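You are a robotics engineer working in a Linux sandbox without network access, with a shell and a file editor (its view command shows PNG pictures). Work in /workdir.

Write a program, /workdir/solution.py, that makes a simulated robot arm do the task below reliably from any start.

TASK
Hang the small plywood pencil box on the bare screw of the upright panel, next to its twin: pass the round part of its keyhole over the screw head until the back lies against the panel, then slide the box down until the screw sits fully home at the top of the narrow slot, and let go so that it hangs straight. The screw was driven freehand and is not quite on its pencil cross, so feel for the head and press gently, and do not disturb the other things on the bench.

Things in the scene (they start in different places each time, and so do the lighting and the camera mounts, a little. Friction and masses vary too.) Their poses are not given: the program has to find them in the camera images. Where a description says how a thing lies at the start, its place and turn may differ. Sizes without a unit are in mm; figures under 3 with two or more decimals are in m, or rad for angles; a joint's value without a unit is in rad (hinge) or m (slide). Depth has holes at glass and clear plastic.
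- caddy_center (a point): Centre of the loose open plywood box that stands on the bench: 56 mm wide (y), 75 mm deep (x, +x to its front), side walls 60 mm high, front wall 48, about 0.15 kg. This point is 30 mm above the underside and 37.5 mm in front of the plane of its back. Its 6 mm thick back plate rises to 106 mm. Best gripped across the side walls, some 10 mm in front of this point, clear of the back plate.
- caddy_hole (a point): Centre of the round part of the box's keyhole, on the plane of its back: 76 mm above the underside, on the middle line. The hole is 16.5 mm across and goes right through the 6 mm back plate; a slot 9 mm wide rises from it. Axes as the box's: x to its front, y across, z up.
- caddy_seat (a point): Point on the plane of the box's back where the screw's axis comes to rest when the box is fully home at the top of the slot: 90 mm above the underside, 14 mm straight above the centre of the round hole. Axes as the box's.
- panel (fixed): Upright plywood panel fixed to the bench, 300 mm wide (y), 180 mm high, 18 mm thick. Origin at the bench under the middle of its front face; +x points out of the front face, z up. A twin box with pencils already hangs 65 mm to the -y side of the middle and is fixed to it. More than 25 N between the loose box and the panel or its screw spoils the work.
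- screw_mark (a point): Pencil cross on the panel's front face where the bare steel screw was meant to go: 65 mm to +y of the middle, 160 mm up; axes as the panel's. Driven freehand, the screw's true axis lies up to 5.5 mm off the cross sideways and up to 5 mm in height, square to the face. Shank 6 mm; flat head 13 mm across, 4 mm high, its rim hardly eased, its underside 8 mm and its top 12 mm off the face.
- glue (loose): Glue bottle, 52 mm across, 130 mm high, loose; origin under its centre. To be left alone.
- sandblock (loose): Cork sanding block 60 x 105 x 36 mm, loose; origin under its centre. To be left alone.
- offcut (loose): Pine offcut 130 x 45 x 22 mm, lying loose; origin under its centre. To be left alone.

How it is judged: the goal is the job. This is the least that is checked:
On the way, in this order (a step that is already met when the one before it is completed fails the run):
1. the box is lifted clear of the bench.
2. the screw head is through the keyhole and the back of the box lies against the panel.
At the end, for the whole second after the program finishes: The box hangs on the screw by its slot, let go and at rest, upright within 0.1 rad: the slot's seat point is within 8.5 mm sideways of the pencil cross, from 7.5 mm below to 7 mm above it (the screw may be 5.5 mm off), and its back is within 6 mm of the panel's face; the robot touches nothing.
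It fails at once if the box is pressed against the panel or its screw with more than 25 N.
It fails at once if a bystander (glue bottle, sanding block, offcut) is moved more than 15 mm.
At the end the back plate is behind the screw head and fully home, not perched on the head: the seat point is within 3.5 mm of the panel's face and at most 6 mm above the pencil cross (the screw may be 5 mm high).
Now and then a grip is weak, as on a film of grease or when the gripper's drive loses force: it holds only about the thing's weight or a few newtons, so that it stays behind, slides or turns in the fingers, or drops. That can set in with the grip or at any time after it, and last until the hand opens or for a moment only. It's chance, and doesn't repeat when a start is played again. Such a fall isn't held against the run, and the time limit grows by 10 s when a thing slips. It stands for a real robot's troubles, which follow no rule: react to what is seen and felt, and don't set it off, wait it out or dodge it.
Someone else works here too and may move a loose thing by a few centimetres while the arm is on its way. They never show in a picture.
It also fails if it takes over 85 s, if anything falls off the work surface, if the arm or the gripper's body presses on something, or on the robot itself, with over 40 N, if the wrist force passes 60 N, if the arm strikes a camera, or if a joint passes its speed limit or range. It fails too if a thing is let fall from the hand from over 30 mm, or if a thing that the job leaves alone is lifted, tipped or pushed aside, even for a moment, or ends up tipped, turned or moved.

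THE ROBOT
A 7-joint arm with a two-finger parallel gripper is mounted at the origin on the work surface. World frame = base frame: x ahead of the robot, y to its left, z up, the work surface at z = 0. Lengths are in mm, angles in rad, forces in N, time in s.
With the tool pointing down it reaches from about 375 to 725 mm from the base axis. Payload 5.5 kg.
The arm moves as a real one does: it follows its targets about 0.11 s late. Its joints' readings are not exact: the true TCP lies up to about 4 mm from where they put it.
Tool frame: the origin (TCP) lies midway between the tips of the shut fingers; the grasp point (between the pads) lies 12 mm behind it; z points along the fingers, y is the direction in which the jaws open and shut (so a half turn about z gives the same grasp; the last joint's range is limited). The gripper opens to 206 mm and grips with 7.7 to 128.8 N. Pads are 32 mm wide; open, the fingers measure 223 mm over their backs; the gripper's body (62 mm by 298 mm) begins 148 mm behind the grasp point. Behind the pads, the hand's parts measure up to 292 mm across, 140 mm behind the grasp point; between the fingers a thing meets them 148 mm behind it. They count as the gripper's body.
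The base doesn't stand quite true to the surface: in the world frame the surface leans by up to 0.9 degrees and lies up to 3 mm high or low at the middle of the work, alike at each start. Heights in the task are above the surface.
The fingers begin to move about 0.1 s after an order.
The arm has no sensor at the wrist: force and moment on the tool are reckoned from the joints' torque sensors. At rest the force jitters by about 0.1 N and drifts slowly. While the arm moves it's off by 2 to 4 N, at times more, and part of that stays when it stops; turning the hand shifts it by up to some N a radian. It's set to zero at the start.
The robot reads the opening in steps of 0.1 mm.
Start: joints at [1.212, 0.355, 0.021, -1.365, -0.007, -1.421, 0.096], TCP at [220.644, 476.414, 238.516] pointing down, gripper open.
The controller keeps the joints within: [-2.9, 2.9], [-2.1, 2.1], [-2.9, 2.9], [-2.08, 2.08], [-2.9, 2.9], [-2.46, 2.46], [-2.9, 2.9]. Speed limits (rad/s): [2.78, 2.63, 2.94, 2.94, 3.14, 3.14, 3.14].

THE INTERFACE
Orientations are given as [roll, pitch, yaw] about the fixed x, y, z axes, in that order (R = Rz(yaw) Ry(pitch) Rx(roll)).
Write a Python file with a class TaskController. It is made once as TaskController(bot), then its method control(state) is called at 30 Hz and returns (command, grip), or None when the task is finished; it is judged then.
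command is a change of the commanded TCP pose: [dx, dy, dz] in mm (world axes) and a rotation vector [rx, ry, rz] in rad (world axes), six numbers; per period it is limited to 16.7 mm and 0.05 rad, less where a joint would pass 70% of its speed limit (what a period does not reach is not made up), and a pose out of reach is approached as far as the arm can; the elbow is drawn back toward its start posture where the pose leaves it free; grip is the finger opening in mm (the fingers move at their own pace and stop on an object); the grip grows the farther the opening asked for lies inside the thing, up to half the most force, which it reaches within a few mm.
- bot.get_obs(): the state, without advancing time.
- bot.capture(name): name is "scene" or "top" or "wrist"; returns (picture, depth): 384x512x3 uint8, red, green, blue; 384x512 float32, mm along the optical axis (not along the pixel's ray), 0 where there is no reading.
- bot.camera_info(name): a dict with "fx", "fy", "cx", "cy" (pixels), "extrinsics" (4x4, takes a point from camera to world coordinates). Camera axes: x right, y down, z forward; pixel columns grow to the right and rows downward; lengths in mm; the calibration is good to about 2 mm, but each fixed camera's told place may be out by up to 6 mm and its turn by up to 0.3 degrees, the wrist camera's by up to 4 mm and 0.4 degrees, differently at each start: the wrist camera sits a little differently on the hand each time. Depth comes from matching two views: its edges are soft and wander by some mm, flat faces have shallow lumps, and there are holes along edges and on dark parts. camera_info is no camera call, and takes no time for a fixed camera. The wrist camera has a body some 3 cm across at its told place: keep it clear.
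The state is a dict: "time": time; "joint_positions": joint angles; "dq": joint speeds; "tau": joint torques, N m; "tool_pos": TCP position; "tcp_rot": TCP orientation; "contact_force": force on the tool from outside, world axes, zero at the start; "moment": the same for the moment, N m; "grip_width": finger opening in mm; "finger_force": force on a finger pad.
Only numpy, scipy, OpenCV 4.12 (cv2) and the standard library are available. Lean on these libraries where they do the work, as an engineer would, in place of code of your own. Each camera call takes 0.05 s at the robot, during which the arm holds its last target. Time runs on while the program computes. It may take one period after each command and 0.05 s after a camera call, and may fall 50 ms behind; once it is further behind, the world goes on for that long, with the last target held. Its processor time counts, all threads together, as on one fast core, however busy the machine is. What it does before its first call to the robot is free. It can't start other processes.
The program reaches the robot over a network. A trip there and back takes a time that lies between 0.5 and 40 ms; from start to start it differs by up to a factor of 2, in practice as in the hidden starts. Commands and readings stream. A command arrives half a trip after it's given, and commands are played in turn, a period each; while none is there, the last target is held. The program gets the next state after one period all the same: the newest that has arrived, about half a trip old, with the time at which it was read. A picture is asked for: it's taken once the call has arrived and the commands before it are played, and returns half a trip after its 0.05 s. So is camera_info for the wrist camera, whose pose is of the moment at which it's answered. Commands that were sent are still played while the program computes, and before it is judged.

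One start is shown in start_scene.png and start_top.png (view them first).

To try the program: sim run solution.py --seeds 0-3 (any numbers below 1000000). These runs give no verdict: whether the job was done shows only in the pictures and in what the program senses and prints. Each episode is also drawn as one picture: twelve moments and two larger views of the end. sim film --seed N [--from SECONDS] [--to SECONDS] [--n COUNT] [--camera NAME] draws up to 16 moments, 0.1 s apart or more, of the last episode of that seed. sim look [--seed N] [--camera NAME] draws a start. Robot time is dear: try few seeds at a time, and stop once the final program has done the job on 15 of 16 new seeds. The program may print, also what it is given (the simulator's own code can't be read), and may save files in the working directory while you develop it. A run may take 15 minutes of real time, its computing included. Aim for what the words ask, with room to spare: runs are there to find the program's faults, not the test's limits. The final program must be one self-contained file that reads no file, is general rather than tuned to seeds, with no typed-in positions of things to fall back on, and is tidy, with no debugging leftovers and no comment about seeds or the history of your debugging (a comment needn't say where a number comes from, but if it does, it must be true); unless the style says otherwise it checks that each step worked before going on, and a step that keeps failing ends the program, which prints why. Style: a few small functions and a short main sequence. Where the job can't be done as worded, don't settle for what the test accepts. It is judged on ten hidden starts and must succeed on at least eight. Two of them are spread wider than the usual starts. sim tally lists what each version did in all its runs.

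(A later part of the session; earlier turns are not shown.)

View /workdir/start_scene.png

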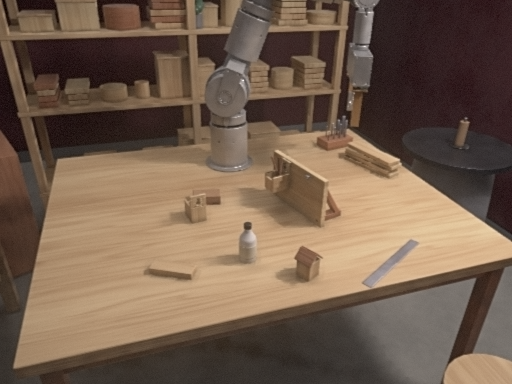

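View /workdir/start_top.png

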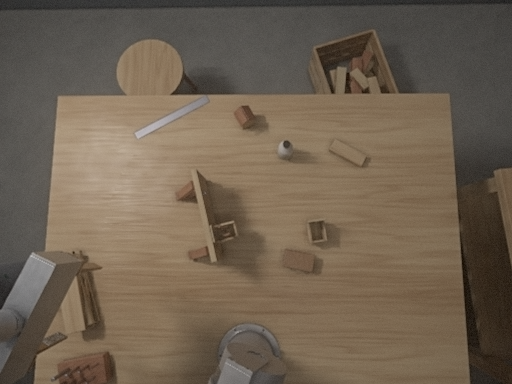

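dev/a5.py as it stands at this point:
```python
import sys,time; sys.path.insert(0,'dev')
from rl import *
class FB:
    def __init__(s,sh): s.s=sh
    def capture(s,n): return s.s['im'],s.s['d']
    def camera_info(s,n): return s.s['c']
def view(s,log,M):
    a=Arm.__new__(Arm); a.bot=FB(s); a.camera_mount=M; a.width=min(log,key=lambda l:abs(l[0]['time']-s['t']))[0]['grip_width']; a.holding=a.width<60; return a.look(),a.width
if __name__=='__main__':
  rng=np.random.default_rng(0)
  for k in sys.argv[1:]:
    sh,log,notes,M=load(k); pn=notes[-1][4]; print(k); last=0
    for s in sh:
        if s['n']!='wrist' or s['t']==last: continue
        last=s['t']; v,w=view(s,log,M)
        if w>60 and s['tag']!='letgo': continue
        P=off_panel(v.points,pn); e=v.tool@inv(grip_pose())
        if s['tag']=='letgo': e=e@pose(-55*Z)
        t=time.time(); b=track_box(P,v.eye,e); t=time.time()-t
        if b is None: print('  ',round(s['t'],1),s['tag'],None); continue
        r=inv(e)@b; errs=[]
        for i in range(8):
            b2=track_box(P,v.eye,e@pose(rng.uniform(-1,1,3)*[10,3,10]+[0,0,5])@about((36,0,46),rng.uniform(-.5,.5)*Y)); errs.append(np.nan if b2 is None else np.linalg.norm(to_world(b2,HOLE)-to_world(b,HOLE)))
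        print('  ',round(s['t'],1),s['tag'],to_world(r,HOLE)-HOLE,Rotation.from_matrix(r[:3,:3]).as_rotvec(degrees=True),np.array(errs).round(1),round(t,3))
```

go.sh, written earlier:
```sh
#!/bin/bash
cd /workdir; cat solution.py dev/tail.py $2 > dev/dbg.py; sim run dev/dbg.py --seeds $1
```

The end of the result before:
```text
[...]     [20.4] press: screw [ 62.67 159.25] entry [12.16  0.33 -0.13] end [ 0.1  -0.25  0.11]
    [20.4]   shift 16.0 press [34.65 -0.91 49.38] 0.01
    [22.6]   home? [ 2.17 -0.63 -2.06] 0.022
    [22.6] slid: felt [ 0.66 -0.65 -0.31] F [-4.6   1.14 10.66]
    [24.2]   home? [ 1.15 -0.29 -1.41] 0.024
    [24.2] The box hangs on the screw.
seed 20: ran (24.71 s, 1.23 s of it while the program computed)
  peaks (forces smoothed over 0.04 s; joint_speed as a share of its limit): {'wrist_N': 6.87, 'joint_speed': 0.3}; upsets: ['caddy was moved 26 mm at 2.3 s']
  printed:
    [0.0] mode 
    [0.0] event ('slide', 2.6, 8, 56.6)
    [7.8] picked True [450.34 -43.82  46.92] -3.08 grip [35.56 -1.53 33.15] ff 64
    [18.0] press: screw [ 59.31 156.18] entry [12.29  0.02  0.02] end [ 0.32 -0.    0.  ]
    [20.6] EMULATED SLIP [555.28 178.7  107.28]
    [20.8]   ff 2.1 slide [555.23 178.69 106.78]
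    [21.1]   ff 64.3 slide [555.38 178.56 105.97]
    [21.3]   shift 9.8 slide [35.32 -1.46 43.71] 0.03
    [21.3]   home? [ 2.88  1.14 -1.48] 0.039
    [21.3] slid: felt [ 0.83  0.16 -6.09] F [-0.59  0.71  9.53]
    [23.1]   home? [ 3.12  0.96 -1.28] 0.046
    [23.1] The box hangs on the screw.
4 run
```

```bash
cd /workdir; cat dev/drop.py > dev/d1.py; cat >> dev/d1.py <<'E'
EV={7998:('press',2.3,14,57),83916:('press',2.0,14,57),0:('x',0,0,0)}
E
dev/go.sh 11,14 dev/d1.py | grep -v -e key; cat solution.py
```

```text
seed 11: ran (26.84 s, 2.02 s of it while the program computed)
  peaks (forces smoothed over 0.04 s; joint_speed as a share of its limit): {'wrist_N': 3.59, 'joint_speed': 0.37}
  printed:
    [0.0] event ('press', 2.0, 14, 57)
    [8.3] picked True [ 427.46 -230.87   43.76] 2.02 grip [36.91 -3.   33.24] ff 64
    [16.8] EMULATED SLIP [396.69 196.34 118.73]
    [17.0]   ff 6.0 press [396.91 197.17 118.73]
    [17.5] Setback: the box has left the fingers.
    [24.9] Stopped: there is no room to grip the box.
seed 14: ran (59.85 s, 2.8 s of it while the program computed)
  peaks (forces smoothed over 0.04 s; joint_speed as a share of its limit): {'wrist_N': 7.56, 'joint_speed': 0.31}
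  printed:
    [0.0] event ('press', 2.3, 14, 57)
    [8.1] picked True [ 677.8  -152.54   46.23] 2.69 grip [36.36 -1.87 33.38] ff 64
    [17.8] EMULATED SLIP [646.17 226.23 116.83]
    [17.9]   ff 0.0 press [646.05 227.03 116.85]
    [18.4] Setback: the box has left the fingers.
    [26.7] picked False [630.91 271.69   0.48] -1.23 grip [62.  0. 34.] ff 64
    [32.6] set down [645.77 170.51  -0.14]
    [39.7] picked True [649.09 171.84  46.47] -1.28 grip [35.46 -1.82 34.24] ff 64
    [49.6] press: screw [ 69.15 160.77] entry [12.11  0.   -0.4 ] end [ 0.02  0.5  -0.27]
    [56.5]   home? [ 1.2   0.57 -0.77] 0.018
    [56.5] slid: felt [  1.03   0.33 -15.27] F [-1.08 -1.52  4.59]
    [58.2]   home? [ 2.02  0.04 -0.61] 0.034
    [58.2] The box hangs on the screw.
seed 11 drawn, picture: /workdir/pics/film_64_11.png
seed 14 drawn, picture: /workdir/pics/film_64_14.png
2 run
"""Hang the plywood pencil box on the bare screw of the panel.

The top camera finds the panel and the box roughly. The box is gripped with the
wrist camera over its back plate, so that one picture shows both the held box
and the screw and the camera's mounting error cancels. The rest is done by feel.

Poses are 4x4 matrices, in mm. The box's frame has its origin in the middle of
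the lower edge of its back, x to its front, z up.
"""
from collections import deque, namedtuple
from itertools import product

import cv2
import numpy as np
from scipy import ndimage
from scipy.optimize import least_squares
from scipy.spatial import KDTree
from scipy.spatial.transform import Rotation

DT = 1 / 30
X, Y, Z = np.eye(3)

# Solids, as lists of slabs: (low corner, high corner).
BOX = np.array([[(0, -28, 0), (6, 28, 106)], [(0, 22, 0), (75, 28, 60)], [(0, -28, 0), (75, -22, 60)],
                [(69, -28, 0), (75, 28, 48)], [(0, -28, 0), (75, 28, 6)]], float)
PANEL = np.array([[(-18, -150, 0), (0, 150, 180)],
                  [(0, -105, 70), (75, -25, 230)]], float)  # the twin with its pencils
EXTENT = np.array([BOX.min(axis=(0, 1)), BOX.max(axis=(0, 1))])
CORNERS = np.array([corner for slab in BOX for corner in product(*slab.T)])
CENTRE = np.array([37.5, 0, 30])
HOLE = np.array([0, 0, 76.0])
SLOT = 14.0            # from the hole's centre up to the seat
HEAD = 12.0            # top of the screw head, off the panel's face
CROSS = np.array([0, 65, 160.0])

GRIP_X, GRIP_Z = 36.0, 34.0   # TCP in the box's frame: about over its centre of mass
SHOULDER, WRIST = 333 * Z, -469 * Z   # in the world, and in the tool's frame
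MIN_STRETCH, MAX_STRETCH = 430, 805   # from shoulder to wrist
MAX_TWIST = 2.68       # of the last joint's 2.9 rad; the elbow's swing takes up the rest
OPEN, SHUT, EMPTY = 80.0, 40.0, 50.0
TRAVEL_Z = 255.0       # TCP height that clears everything on the bench
HOVER = 105.0          # the last look at the standing box is from this far above the grip
LANE = 135.0           # the box's centre travels at least this far in front of the panel
RUN_UP = 28.0          # gap from which the box is pushed on, so the joints are past their stiction
TOUCH, KNOCK = 5.0, 15.0   # N
FEEL = [(0, 0), (0, 0), (0, 2), (0, -2), (2, 0), (-2, 0), (2, 2), (-2, -2), (2, -2), (-2, 2)]

CELL, MAP_ORIGIN, MAP_SHAPE = 4.0, np.array([100.0, -620.0]), (210, 310)
MAP_XY = np.moveaxis(np.indices(MAP_SHAPE), 0, -1) * CELL + MAP_ORIGIN

View = namedtuple("View", "points eye tool")


class Failure(Exception):
    """The job cannot go on."""


class Setback(Exception):
    """A step did not work, and the job is taken up again from the pick."""


# ---------------------------------------------------------------- geometry

def pose(position=(0, 0, 0), rotvec=(0, 0, 0)):
    T = np.eye(4)
    T[:3, :3], T[:3, 3] = Rotation.from_rotvec(rotvec).as_matrix(), position
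    return T


inv = np.linalg.inv


def to_world(T, points):
    return np.asarray(points) @ T[:3, :3].T + T[:3, 3]


def to_local(T, points):
    return (np.asarray(points) - T[:3, 3]) @ T[:3, :3]


def about(point, rotvec):
    return pose(point, rotvec) @ pose(-np.asarray(point))


def angle(T):
    return Rotation.from_matrix(T[:3, :3]).magnitude()


def apart(box, other):
    """How far two poses of the box differ, at the corner that is worst off."""
    return np.linalg.norm(to_world(box, CORNERS) - to_world(other, CORNERS), axis=1).max()


def heading(T):
    """Yaw of a frame whose y axis is about level."""
    return np.arctan2(-T[0, 1], T[1, 1])


def wrap(a):
    return (a + np.pi) % (2 * np.pi) - np.pi


def inside(points, low, high):
    return ((points > low) & (points < high)).all(axis=-1)


def within(points, low, high):
    return points[inside(points, low, high)]


def thin(points, count):
    return points[::max(1, len(points) // count)]


def distance(slabs, points):
    """Signed distance of each point from a solid."""
    q = np.abs(points[:, None] - slabs.mean(axis=1)) - (slabs[:, 1] - slabs[:, 0]) / 2
    return (np.linalg.norm(np.maximum(q, 0), axis=2) + np.minimum(q.max(axis=2), 0)).min(axis=1)


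def on_bench(bench, xy, yaw):
    """A frame that stands on the bench plane z = bench . (x, y, 1)."""
    return pose([*xy, bench @ [*xy, 1]], (bench[1], -bench[0], 0)) @ pose(rotvec=yaw * Z)


def hand_down(xy, z, yaw):
    return pose([*xy, z], yaw * Z) @ pose(rotvec=np.pi * X)


def twist(hand):
    """The hand's yaw relative to its bearing from the base: what the last joint has to turn."""
    return wrap(heading(hand) + np.pi - np.arctan2(hand[1, 3], hand[0, 3]))


def stretch(hand):
    return np.linalg.norm(to_world(hand, WRIST) - SHOULDER)


def reachable(hand):
    return MIN_STRETCH < stretch(hand) < MAX_STRETCH and abs(twist(hand) - 0.1) < MAX_TWIST


def path(start, goal):
    """Poses from start to goal, swung round the base and never through the last joint's stop."""
    def polar(T):
        return np.array([np.arctan2(T[1, 3], T[0, 3]), np.hypot(*T[:2, 3]), T[2, 3], twist(T)])

    def level(bearing, radius, z, turn):
        return hand_down(radius * np.array([np.cos(bearing), np.sin(bearing)]), z, bearing + turn)

    a, b = polar(start), polar(goal)
    lean_a, lean_b = (Rotation.from_matrix(level(*p)[:3, :3].T @ T[:3, :3]).as_rotvec()
                      for p, T in ((a, start), (b, goal)))
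    return lambda u: level(*(a + u * (b - a))) @ pose(rotvec=lean_a + u * (lean_b - lean_a))


# -------------------------------------------------------------- perception

def unproject(depth, camera):
    v, u = np.indices(depth.shape)
    rays = np.dstack([(u - camera["cx"]) / camera["fx"], (v - camera["cy"]) / camera["fy"], np.ones(depth.shape)])
    return to_world(np.asarray(camera["extrinsics"]), rays * depth[..., None])


def fit_bench(points):
    points = thin(within(points, (100, -500, -35), (950, 500, 35)), 5000)
    A, keep = np.c_[points[:, :2], np.ones(len(points))], np.ones(len(points), bool)
    for tolerance in (10, 6, 4, 4):
        bench = np.linalg.lstsq(A[keep], points[keep, 2], rcond=None)[0]
        keep = np.abs(A @ bench - points[:, 2]) < tolerance
    return bench


def height_map(points, bench):
    """Height above the bench in each cell, and which cells were seen."""
    cells = np.round((points[:, :2] - MAP_ORIGIN) / CELL).astype(int)
    mapped = inside(cells, -1, MAP_SHAPE) & (points[:, 2] < TRAVEL_Z - 20)
    above = (points[:, 2] - points[:, :2] @ bench[:2] - bench[2]).astype(np.float32)
    heights = np.full(MAP_SHAPE, -20, np.float32)
    np.maximum.at(heights, tuple(cells[mapped].T), above[mapped])
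    gap, nearest = ndimage.distance_transform_edt(heights == -20, return_indices=True)
    return heights[tuple(nearest)], gap < 2


def find_panel(heights, bench):
    """The panel is the 300 mm strip that is 180 mm high; its front is the side with the twin."""
    labels, count = ndimage.label((heights > 160) & (heights < 200))
    for label in range(1, count + 1):
        strip = MAP_XY[labels == label]
        if len(strip) < 150:
            continue
        dx, dy, *middle = cv2.fitLine(strip.astype(np.float32), cv2.DIST_WELSCH, 0, 0.01, 0.01).ravel()
        along = (strip - middle) @ (dx, dy)
        if abs(np.ptp(along) - 300) > 35:
            continue
        middle = middle + np.array([dx, dy]) * (along.min() + along.max()) / 2
        sides = [on_bench(bench, middle, np.arctan2(dy, dx) + turn) @ pose(9 * X) for turn in (np.pi / 2, -np.pi / 2)]
        return max(sides, key=lambda T: heights[np.linalg.norm(MAP_XY - to_world(T, (45, -65, 0))[:2], axis=2) < 20].mean())
    raise Failure("the panel is not in the top picture")


def box_template(yaw):
    """The standing box as soft depth shows it from above, and the cells to compare."""
    grid = np.moveaxis(np.mgrid[-60:61, -60:61, 0:1], 0, -1).astype(float)[:, :, 0]
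    x, y, _ = np.moveaxis(np.abs(to_local(pose(rotvec=yaw * Z), grid) + 100 * X), -1, 0)
    x -= 100
    outside = np.maximum(np.abs(x) - 37.5, y - 28)
    heights = np.select([outside > 3, x < -28.5, y > 19, x > 28.5], [0, 90, 60, 48], 6).astype(np.float32)
    return yaw, cv2.GaussianBlur(heights, (0, 0), 4)[::4, ::4].copy(), (outside < 15)[::4, ::4].astype(np.float32)


TEMPLATES = [box_template(yaw) for yaw in np.arange(24) * np.pi / 12]


def match_box(heights, bench):
    """Rough pose of the thing that looks most like the standing box: hollow, and high enough."""
    unlike = (np.maximum(ndimage.uniform_filter(heights, 3) - 10, 0)
              + np.maximum(45 - ndimage.maximum_filter(heights, 21), 0))[15:-15, 15:-15] / 2
    costs = np.array([np.sqrt(np.abs(cv2.matchTemplate(heights, shape, cv2.TM_SQDIFF, mask=mask)) / mask.sum())
                      for _, shape, mask in TEMPLATES]) + unlike
    k, i, j = np.unravel_index(costs.argmin(), costs.shape)
    return on_bench(bench, MAP_XY[i + 15, j + 15], TEMPLATES[k][0]) @ pose(-CENTRE[0] * X)


def faces_toward(eye):
    """The box's faces that a camera at `eye` sees or grazes, as slabs without thickness."""
    faces = []
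    for slab, axis, (side, sign) in product(BOX, range(3), enumerate((-1, 1))):
        if sign * (eye[axis] - slab[side, axis]) > -8:
            faces.append(slab.copy())
            faces[-1][:, axis] = slab[side, axis]
    return np.array(faces)


def fit_box(points, eye, box, free):
    """Refine the box's pose along the free axes (x, y, z, roll, pitch, yaw); None if it is not there."""
    def moved(values):
        step = np.zeros(6)
        step[free] = values
        return pose(step[:3]) @ about(CENTRE, step[3:] / 50)

    for margin, count, loss in ((14, 400, "soft_l1"), (5, 1200, "cauchy")):
        faces, near = faces_toward(to_local(box, eye)), to_local(box, points)
        near = thin(within(near, EXTENT[0] - margin, EXTENT[1] + margin), count)
        if len(near) < 200:
            return None
        fit = least_squares(lambda values: distance(faces, to_local(moved(values), near)), np.zeros(len(free)),
                            loss=loss, f_scale=margin / 7, max_nfev=10, ftol=1e-3)
        box = box @ moved(fit.x)
    on_box = to_local(moved(fit.x), near)[fit.fun < np.linalg.norm(eye - box[:3, 3]) / 95]  # depth softens with range
    walls = np.sum((on_box[:, 2] > 40) & (np.abs(on_box[:, 1]) > 20))
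    return box if walls > 0.05 * len(near) and len(on_box) > 0.7 * len(near) else None


def shows_rim(box, points):
    """Whether the top edges of the back plate and of the side walls are seen where this pose puts them."""
    cloud = KDTree(within(to_local(box, points), EXTENT[0] - 10, EXTENT[1] + 10))
    plate = [(3, y, 104) for y in range(-20, 21, 5)]
    walls = [(x, y, 58) for x in range(15, 70, 6) for y in (-25, 25)]
    return all(np.mean(cloud.query(edge)[0] < 7) > 0.6 for edge in (plate, walls))


def track_box(points, eye, box):
    """The pose of a box that was at `box` and may have slid or turned between the fingers."""
    near = thin(within(to_local(box, points), (-50, -27, -40), (120, 27, 120)), 100)
    faces = faces_toward(to_local(box, eye))
    slips = [pose((dx, 0, dz)) @ about((GRIP_X, 0, GRIP_Z + 12), pitch * Y)
             for dx, dz, pitch in product((0, -12, 12), (0, -10, -20, 10), (0, -0.2, 0.2, -0.4, 0.4, -0.7, 0.7))]
    slip = min(slips, key=lambda T: np.minimum(distance(faces, to_local(T, near)), 8).sum())
    return fit_box(points, eye, box @ slip, [0, 1, 2, 3, 4, 5])


def refine_panel(points, panel):
    """Correct the panel's frame from a close view of the bench and of the panel's top edge."""
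    panel = on_bench(fit_bench(points), panel[:2, 3], heading(panel))
    for margin, depth in ((20, 5), (3, 3), (1.5, 3)):
        edge = within(to_local(panel, points), (-18 - margin, -20, 180 - depth), (margin, 135, 180 + depth))
        if len(edge) < 500:
            raise Failure("the panel's top edge is not in the wrist picture")
        slope, middle = np.polyfit(edge[:, 1], edge[:, 0], 1)
        panel = panel @ pose((middle + 9, 0, np.median(edge[:, 2]) - 180), -slope * Z)
    return panel


def find_screw(points, panel):
    """Frame on the screw's axis at the panel's face, from a view from above; None if it is not seen."""
    screw = within(to_local(panel, points), CROSS + (3, -34, -10), CROSS + (HEAD + 2, 34, 14))
    head = screw[screw[:, 0] > 8]
    if len(head) < 20:
        return None
    crown = np.percentile(head[:, 2], 80)
    y = screw[(screw[:, 2] > crown - 6) & (screw[:, 0] > 5), 1].mean()
    shank = within(screw, (3, y - 1.5, 0), (7, y + 1.5, crown + 1))
    if len(shank) < 5:
        return None
    # Soft depth rounds off both radii: the head's 6.5 mm and the shank's 3 mm read a little less.
    return panel @ pose((0, y, (crown - 5.4 + np.median(shank[:, 2]) - 2.5) / 2))


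def ahead_of(panel):
    """How far each cell of the map lies in front of the panel's face."""
    return (MAP_XY - panel[:2, 3]) @ panel[:2, 0]


def off_panel(points, panel, margin=HEAD + 2):
    """The points that belong neither to the bench nor to the panel and its screw."""
    local = to_local(panel, points)
    return points[(local[:, 2] > 8) & (distance(PANEL[:1], local) > margin)]


# ---------------------------------------------------------------- planning

def grip_pose(lean=0.0, along=GRIP_X, height=GRIP_Z, flipped=False):
    """The hand in the box's frame. Unflipped, the wrist camera is over the back plate."""
    return pose((along, 0, height), lean * Y) @ pose(rotvec=np.pi * (X if flipped else Y))
< truncated lines 344-545 >
...()
        for _ in range(8):
            try:
                if (yield from self.recover()) or (yield from self.attempt()):
                    print("The box hangs on the screw.")
                    return
            except Setback as reason:
                print(f"Setback: {reason}.")
        raise Failure("too many setbacks")

    def attempt(self):
        if not (yield from self.pick()):
            yield from self.set_down(heading(self.panel))
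            return False
        yield from self.present()
        yield from self.pass_over_head()
        yield from self.slide_home()
        return (yield from self.let_go())

    def recover(self):
        """Empty the hand after a setback. Returns whether the box turns out to hang as it should."""
        arm = self.arm
        if self.grip is None:
            return False
        if not arm.holding and self.at_screw():
            if (yield from self.let_go()):
                return True
            if self.grip is not None:
                yield from self.close_on(self.box, pose(self.grip[1, 3] * Y) @ grip_pose())
                self.see_held_box()
        if arm.holding:
            if self.at_screw():
                yield from self.unhook()
            yield from arm.move(self.in_lane(arm.target), 80)
            yield from self.set_down(heading(self.box))
        elif self.grip is not None:
            self.box, self.grip = arm.pose @ inv(self.grip), None
            yield from arm.fingers(OPEN)
        return False

    # Looking

    def survey(self):
        """Find the bench, the panel and the box in the top camera."""
        depth = self.bot.capture("top")[1]
        points = unproject(depth, self.bot.camera_info("top"))[depth > 0]
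        self.bench = fit_bench(points)
        self.heights = height_map(points, self.bench)[0]
        self.panel = find_panel(self.heights, self.bench)
        self.box = match_box(self.heights, self.bench)

    def see_standing_box(self, expected=None):
        """Measure the box on the bench with the wrist camera and bring the height map up to date."""
        view = self.arm.look()
        self.bench = fit_bench(view.points)
        heights, seen = height_map(view.points, self.bench)
        self.heights = np.where(seen, heights, self.heights)
        heights[(heights > 140) | (np.abs(ahead_of(self.panel) + 10) < 14)] = 0
        points = off_panel(view.points, self.panel, 4)

        def fit(rough):
            rough = on_bench(self.bench, rough[:2, 3], heading(rough))
            box = fit_box(points[to_local(rough, points)[:, 2] > 20], view.eye, rough, [0, 1, 5])
            return box if box is not None and shows_rim(box, points) else None

        box = None if expected is None else fit(expected)
        if box is None or apart(box, expected) > 7:
            box = fit(match_box(cv2.GaussianBlur(heights, (0, 0), 1), self.bench))
        return box, view

    def see_held_box(self, frames=1):
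        """Measure the box in the hand. Returns the view and how far the box has shifted since the last look."""
        view = self.arm.look(frames)
        box = track_box(off_panel(view.points, self.panel), view.eye, view.tool @ inv(self.grip))
        if box is None or not inside(to_local(box, view.tool[:3, 3]), (0, -9, 0), (80, 9, 62)):
            raise Setback("the box does not sit in the fingers as it did")
        self.box, before, self.grip = box, self.grip, inv(box) @ view.tool
        self.arm.faltered = False
        return view, np.linalg.norm(to_local(self.grip, HOLE) - to_local(before, HOLE))

    def check_grip(self, frames=1):
        """Make sure that the box is held well and is at rest in the fingers. Returns the view."""
        for _ in range(3):
            view, shift = self.see_held_box(frames)
            if not self.arm.firm:
                raise Setback("the grip has lost its force")
            if not suits_hanging(self.grip):
                raise Setback("the box has slipped in the fingers")
            if shift < 1.5:
                return view
        raise Setback("the box keeps sliding in the fingers")

    def see_screw(self, frames):
        for _ in range(3):
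            view = self.check_grip(frames)
            self.panel = refine_panel(view.points, self.panel)
            screw = find_screw(view.points, self.panel)
            if screw is not None:
                self.screw = screw
                return
        raise Setback("the screw is not in the wrist picture")

    def hole(self):
        """Where the held box's round hole is now, in the screw's frame."""
        return to_local(self.screw, to_world(self.arm.pose @ inv(self.grip), HOLE))

    def at_screw(self):
        return self.screw is not None and (np.abs(self.hole()) < (HEAD + 3, 20, 80)).all()

    # Picking up and carrying

    def locate(self):
        """Look down on the box from travelling height."""
        for _ in range(2):
            centre = to_world(self.box, CENTRE)[:2]
            bearing = np.arctan2(centre[1], centre[0])
            turn = wrap(heading(self.box) + np.pi - bearing)
            yaw = bearing + (np.clip(turn, -2.4, 2.4) if abs(turn - 0.1) < MAX_TWIST else turn + np.pi)
            above = centre - 60 * np.array([np.cos(yaw), np.sin(yaw)])
            yield from self.arm.rise(TRAVEL_Z)
            yield from self.arm.move(hand_down(above * min(1, 670 / np.linalg.norm(above)), TRAVEL_Z, yaw))
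            yield from self.arm.settle(4)
            box, view = self.see_standing_box()
            if box is not None:
                return box, view
            yield from self.arm.move(pose((TRAVEL_Z - self.start[2, 3]) * Z) @ self.start)
            yield from self.arm.settle(4)
            self.survey()
        raise Failure("the box is not seen standing on the bench")

    def hover(self):
        """Bring the open hand over the box, following it if it is moved. Returns the grip to take."""
        arm = self.arm
        self.box, view = yield from self.locate()
        for _ in range(4):
            grip, arm.opening = choose_grip(self.box, obstacles(view.points, self.box, self.panel))
            above = self.box @ grip @ pose(-HOVER * Z)
            if angle(inv(above) @ arm.target) > 0.6:
                yield from arm.rise(TRAVEL_Z)
                yield from arm.move(hand_down(arm.target[:2, 3], arm.target[2, 3], heading(above) + np.pi))
            yield from arm.move(above, 300)
            yield from arm.settle(2.5)
            box, view = self.see_standing_box(self.box)
            if box is None:
                raise Setback("the box is no longer where it was")
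            moved, self.box = apart(box, self.box) > 9, box
            if not moved and has_room(box @ grip, arm.opening, obstacles(view.points, box, self.panel), 1.5):
                return grip
        raise Setback("the box does not stay in one place")

    def pick(self):
        """Grip and lift the box. Returns whether the grip is one it can be hung with."""
        grip = yield from self.hover()
        yield from self.close_on(self.box, grip)
        self.heights[np.linalg.norm(MAP_XY - to_world(self.box, CENTRE)[:2], axis=2) < 56] = 0
        yield from self.arm.move(self.in_lane(pose(42 * Z) @ self.arm.target), 120)
        if not suits_hanging(grip):
            return False
        yield from self.arm.settle(3)
        self.check_grip()
        return True

    def close_on(self, box, grip):
        """Lower the hand and shut it, already rising a little so as not to press the box down."""
        arm = self.arm
        yield from arm.move(box @ grip @ pose(-38 * Z), 150)
        yield from arm.move(box @ grip @ pose(Z), 70)
        yield from arm.settle(1.5)
        self.box, self.grip, self.taken = box, grip, grip
        yield from arm.fingers(SHUT, 14 * Z)
        if abs(arm.width - 56) > 3:
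            raise Setback(f"the fingers shut to {arm.width:.0f} mm, not on the side walls")
        arm.holding = True

    def in_lane(self, hand):
        """The hand's pose, moved out from the panel far enough to pass the twin."""
        short = LANE - to_local(self.panel, hand[:3, 3])[0]
        return pose(max(short, 0) * self.panel[:3, 0]) @ hand

    def carry(self, goal):
        """Take the held box over the loose things, until the hand is above the given pose."""
        arm = self.arm
        z = to_world(self.panel, (0, 0, carry_height(self.heights, self.panel, arm.target, goal)))[2] + self.grip[2, 3]
        yield from arm.rise(z)
        yield from arm.move(pose((z - goal[2, 3]) * Z) @ goal, 190)

    def set_down(self, yaw):
        """Stand the box on a free place, facing `yaw`, and let go."""
        arm = self.arm
        spot = free_spot(self.heights, self.panel, arm.target[:2, 3])
        place = on_bench(self.bench, spot, yaw) @ pose(-GRIP_X * X)
        above = pose(48 * Z) @ place @ self.taken
        if np.linalg.norm(spot - arm.target[:2, 3]) > 15 or angle(inv(above) @ arm.target) > 0.5:
            yield from self.carry(place @ self.taken)
        yield from arm.move(above, 150)
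        yield from arm.settle(2)
        view = arm.look()
        box = track_box(off_panel(view.points, self.panel), view.eye, view.tool @ inv(self.grip))
        if box is None:
            yield from arm.feel(-Z, 50, arm.force, 6)
        else:
            clearance = to_local(on_bench(fit_bench(view.points), spot, 0), to_world(box, CORNERS))[:, 2].min()
            yield from arm.move(pose((4.5 - clearance) * Z) @ arm.target, 60)
            yield from arm.feel(-Z, 9, arm.force, 3.5)
        self.box, self.grip = place, None
        yield from arm.fingers(OPEN)
        yield from arm.move(arm.target @ pose(-60 * Z), 120)

    # Hanging

    def present(self):
        """Hold the box in front of the pencil cross and find the screw."""
        yield from self.carry(self.panel @ pose(CROSS - HOLE + (LANE - GRIP_X) * X) @ self.grip)
        goal = self.panel @ pose(CROSS - HOLE + 42 * X) @ self.grip
        if self.arm.target[2, 3] > goal[2, 3]:
            yield from self.arm.move(pose((self.arm.target[2, 3] - goal[2, 3]) * Z) @ goal, 150)
        yield from self.arm.move(goal, 130)
        yield from self.arm.settle(2.5)
        self.see_screw(2)

    def aim(self, gap, offset, speed):
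        yield from self.arm.move(self.screw @ pose(np.r_[gap, offset] - HOLE) @ self.grip, speed)

    def pass_over_head(self):
        """Aim the hole at the head and press until the back lies on the panel, feeling round if need be."""
        offsets = deque(np.array(FEEL))
        for _ in FEEL:
            yield from self.aim(RUN_UP, offsets[0], 60)
            yield from self.arm.settle(1.2)
            self.see_screw(3)
            yield from self.aim(RUN_UP - 2, offsets[0], 20)
            yield from self.press(offsets[0])
            _, shift = self.see_held_box()
            gap = self.hole()[0]
            if gap < 2.5:
                return
            if shift > 3 and gap < HEAD - 2:
                raise Setback("the box gives way in the fingers")
            print(f"The box stopped {gap:.1f} mm off the panel; trying again.")
            if shift < 3:
                offsets.popleft()
        raise Setback("the hole does not go over the screw head")

    def press(self, offset):
        """Creep toward the panel along the screw's axis until something is felt."""
        arm, axes = self.arm, self.screw[:3, :3]
        self.zero = arm.force
        for _ in range(round(9 / DT)):
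            gap, error = self.hole()[0], offset - self.hole()[1:]
            force = (arm.force - self.zero) @ axes
            if force[0] > TOUCH or np.linalg.norm(force) > 2 * TOUCH or gap < -3:
                break
            if arm.faltered and gap > HEAD + 1:
                break
            if gap > HEAD + 3:
                self.zero = self.zero + 0.15 * (arm.force - self.zero)
            if gap > HEAD:
                wait_for_aim = gap < HEAD + 3.5 and np.linalg.norm(error) > 0.7
                velocity = np.r_[-1.5 if wait_for_aim else -6.5, 1.3 * np.clip(error, -0.6, 0.6)]
            else:
                velocity = np.r_[-5.5, give_way(force[1:])]
            yield from arm.creep(axes @ velocity)
        arm.target = pose(0.7 * axes[:, 0]) @ arm.target
        yield from arm.wait(0.2)

    def ease_off(self):
        """Take the pressure off the panel, which the joints' friction would keep up, and stay just clear of it."""
        arm, out = self.arm, self.screw[:3, 0]
        touching = arm.pose[:3, 3] @ out
        for _ in range(round(1.5 / DT)):
            if (arm.force - self.zero) @ out < 1.5 or arm.pose[:3, 3] @ out > touching + 0.25:
                break
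            yield from arm.creep(6 * out)
        arm.target = pose((touching + 0.7 - arm.target[:3, 3] @ out) * out) @ arm.target
        yield from arm.wait(0.7)

    def slide_home(self):
        """Slide the box down the panel until the top of the slot meets the screw."""
        yield from self.ease_off()
        arm, axes = self.arm, self.screw[:3, :3]
        recent = deque(maxlen=10)
        for _ in range(round(9 / DT)):
            height, force = self.hole()[2], (arm.force - self.zero) @ axes
            recent.append(force[2])
            nearly = height < 3 - SLOT
            jammed = force[2] > min(8 + 0.5 * abs(force[0]), 13)
            if jammed or (nearly and force[2] - min(recent) > 3.5) or height < -SLOT - 5:
                break
            yield from arm.creep(axes @ np.r_[give_way(force[:2]), -2.5 if nearly else -3.5])
        arm.target = pose(axes[:, 2]) @ arm.target
        yield from arm.wait(0.2)
        self.see_held_box()
        behind_head = self.hole()[0] < 2.5 and self.hole()[2] < -SLOT / 2
        if not (is_home(self.box, self.screw) or behind_head):
            raise Setback("the box stopped short of home")

    def let_go(self):
        """Open the hand, lift it off and look. Returns whether the box hangs straight and fully home."""
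        yield from self.arm.fingers(OPEN)
        hanging = self.screw @ pose(-HOLE - SLOT * Z)
        yield from self.arm.move(hanging @ grip_pose() @ pose(-55 * Z), 100)
        yield from self.arm.settle(2)
        view = self.arm.look(2)
        self.box = track_box(off_panel(view.points, self.panel), view.eye, hanging)
        if self.box is None or apart(self.box, hanging) > 28:
            self.box, self.grip = hanging, None
        return self.grip is not None and is_home(self.box, self.screw)

    def unhook(self):
        """Bring the round hole back to the screw's axis and draw the box off."""
        axes = self.screw[:3, :3]
        if self.hole()[2] < -1:
            yield from self.arm.feel(axes[:, 2], -self.hole()[2], self.zero)
        if (yield from self.arm.feel(axes[:, 0], HEAD + 6 - self.hole()[0], self.zero)):
            self.arm.holding = False
            raise Setback("the box is caught on the screw")
```

View /workdir/pics/film_64_11.png

```bash
cd /workdir; python3 -c "
import sys; sys.path.insert(0,'dev')
from a5 import *
class A:
    def look(s): return s.v
sh,log,notes,M=load(83916); T=TaskController.__new__(TaskController); T.panel=notes[-1][4]; T.heights=np.zeros(MAP_SHAPE); T.arm=A()
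print([(s['n'],s['tag'],round(s['t'],1)) for s in sh])
for s in [s for s in sh if s['t']>18 and s['n']=='wrist']:
    T.arm.v,w=view(s,log,M); B,v=T.see_standing_box()
    if B is None: print(None); continue
    print(s['t'],to_local(T.panel,B[:3,3]),heading(B)-heading(T.panel),to_local(T.panel,v.tool[:3,3])); ob=obstacles(v.points,B,T.panel)
    for lean in (0,.3,.55,-.3):
      for al in (36,62):
        h=B@grip_pose(lean,al); print(lean,al,round(stretch(h)),[r for r in range(-8,20) if has_room(h,80,ob,r)][-1:])
"
```

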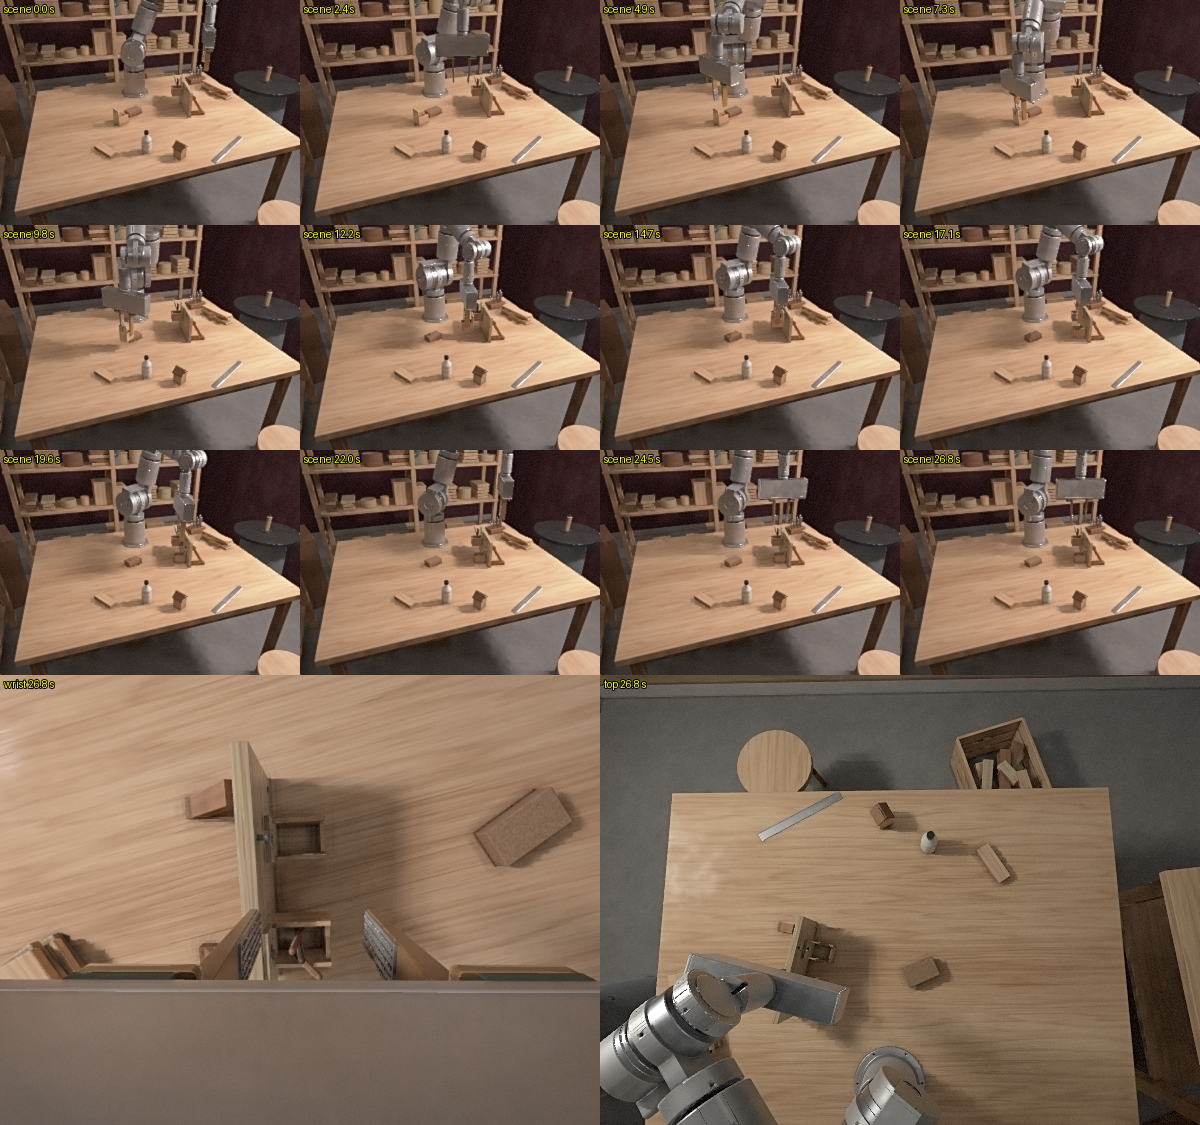

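```text
[('top', '', 0.0), ('wrist', 'pick', 3.5), ('wrist', 'pick', 4.8), ('wrist', 'pick', 8.3), ('wrist', 'pick', 8.3), ('wrist', 'carry', 13.0), ('wrist', 'carry', 13.0), ('wrist', 'carry', 13.9), ('wrist', 'carry', 13.9), ('wrist', 'carry', 13.9), ('wrist', 'press', 19.0), ('wrist', 'press', 19.0), ('wrist', 'pick', 20.7), ('top', 'pick', 22.8), ('wrist', 'pick', 24.9)]
None
None
None
None
```

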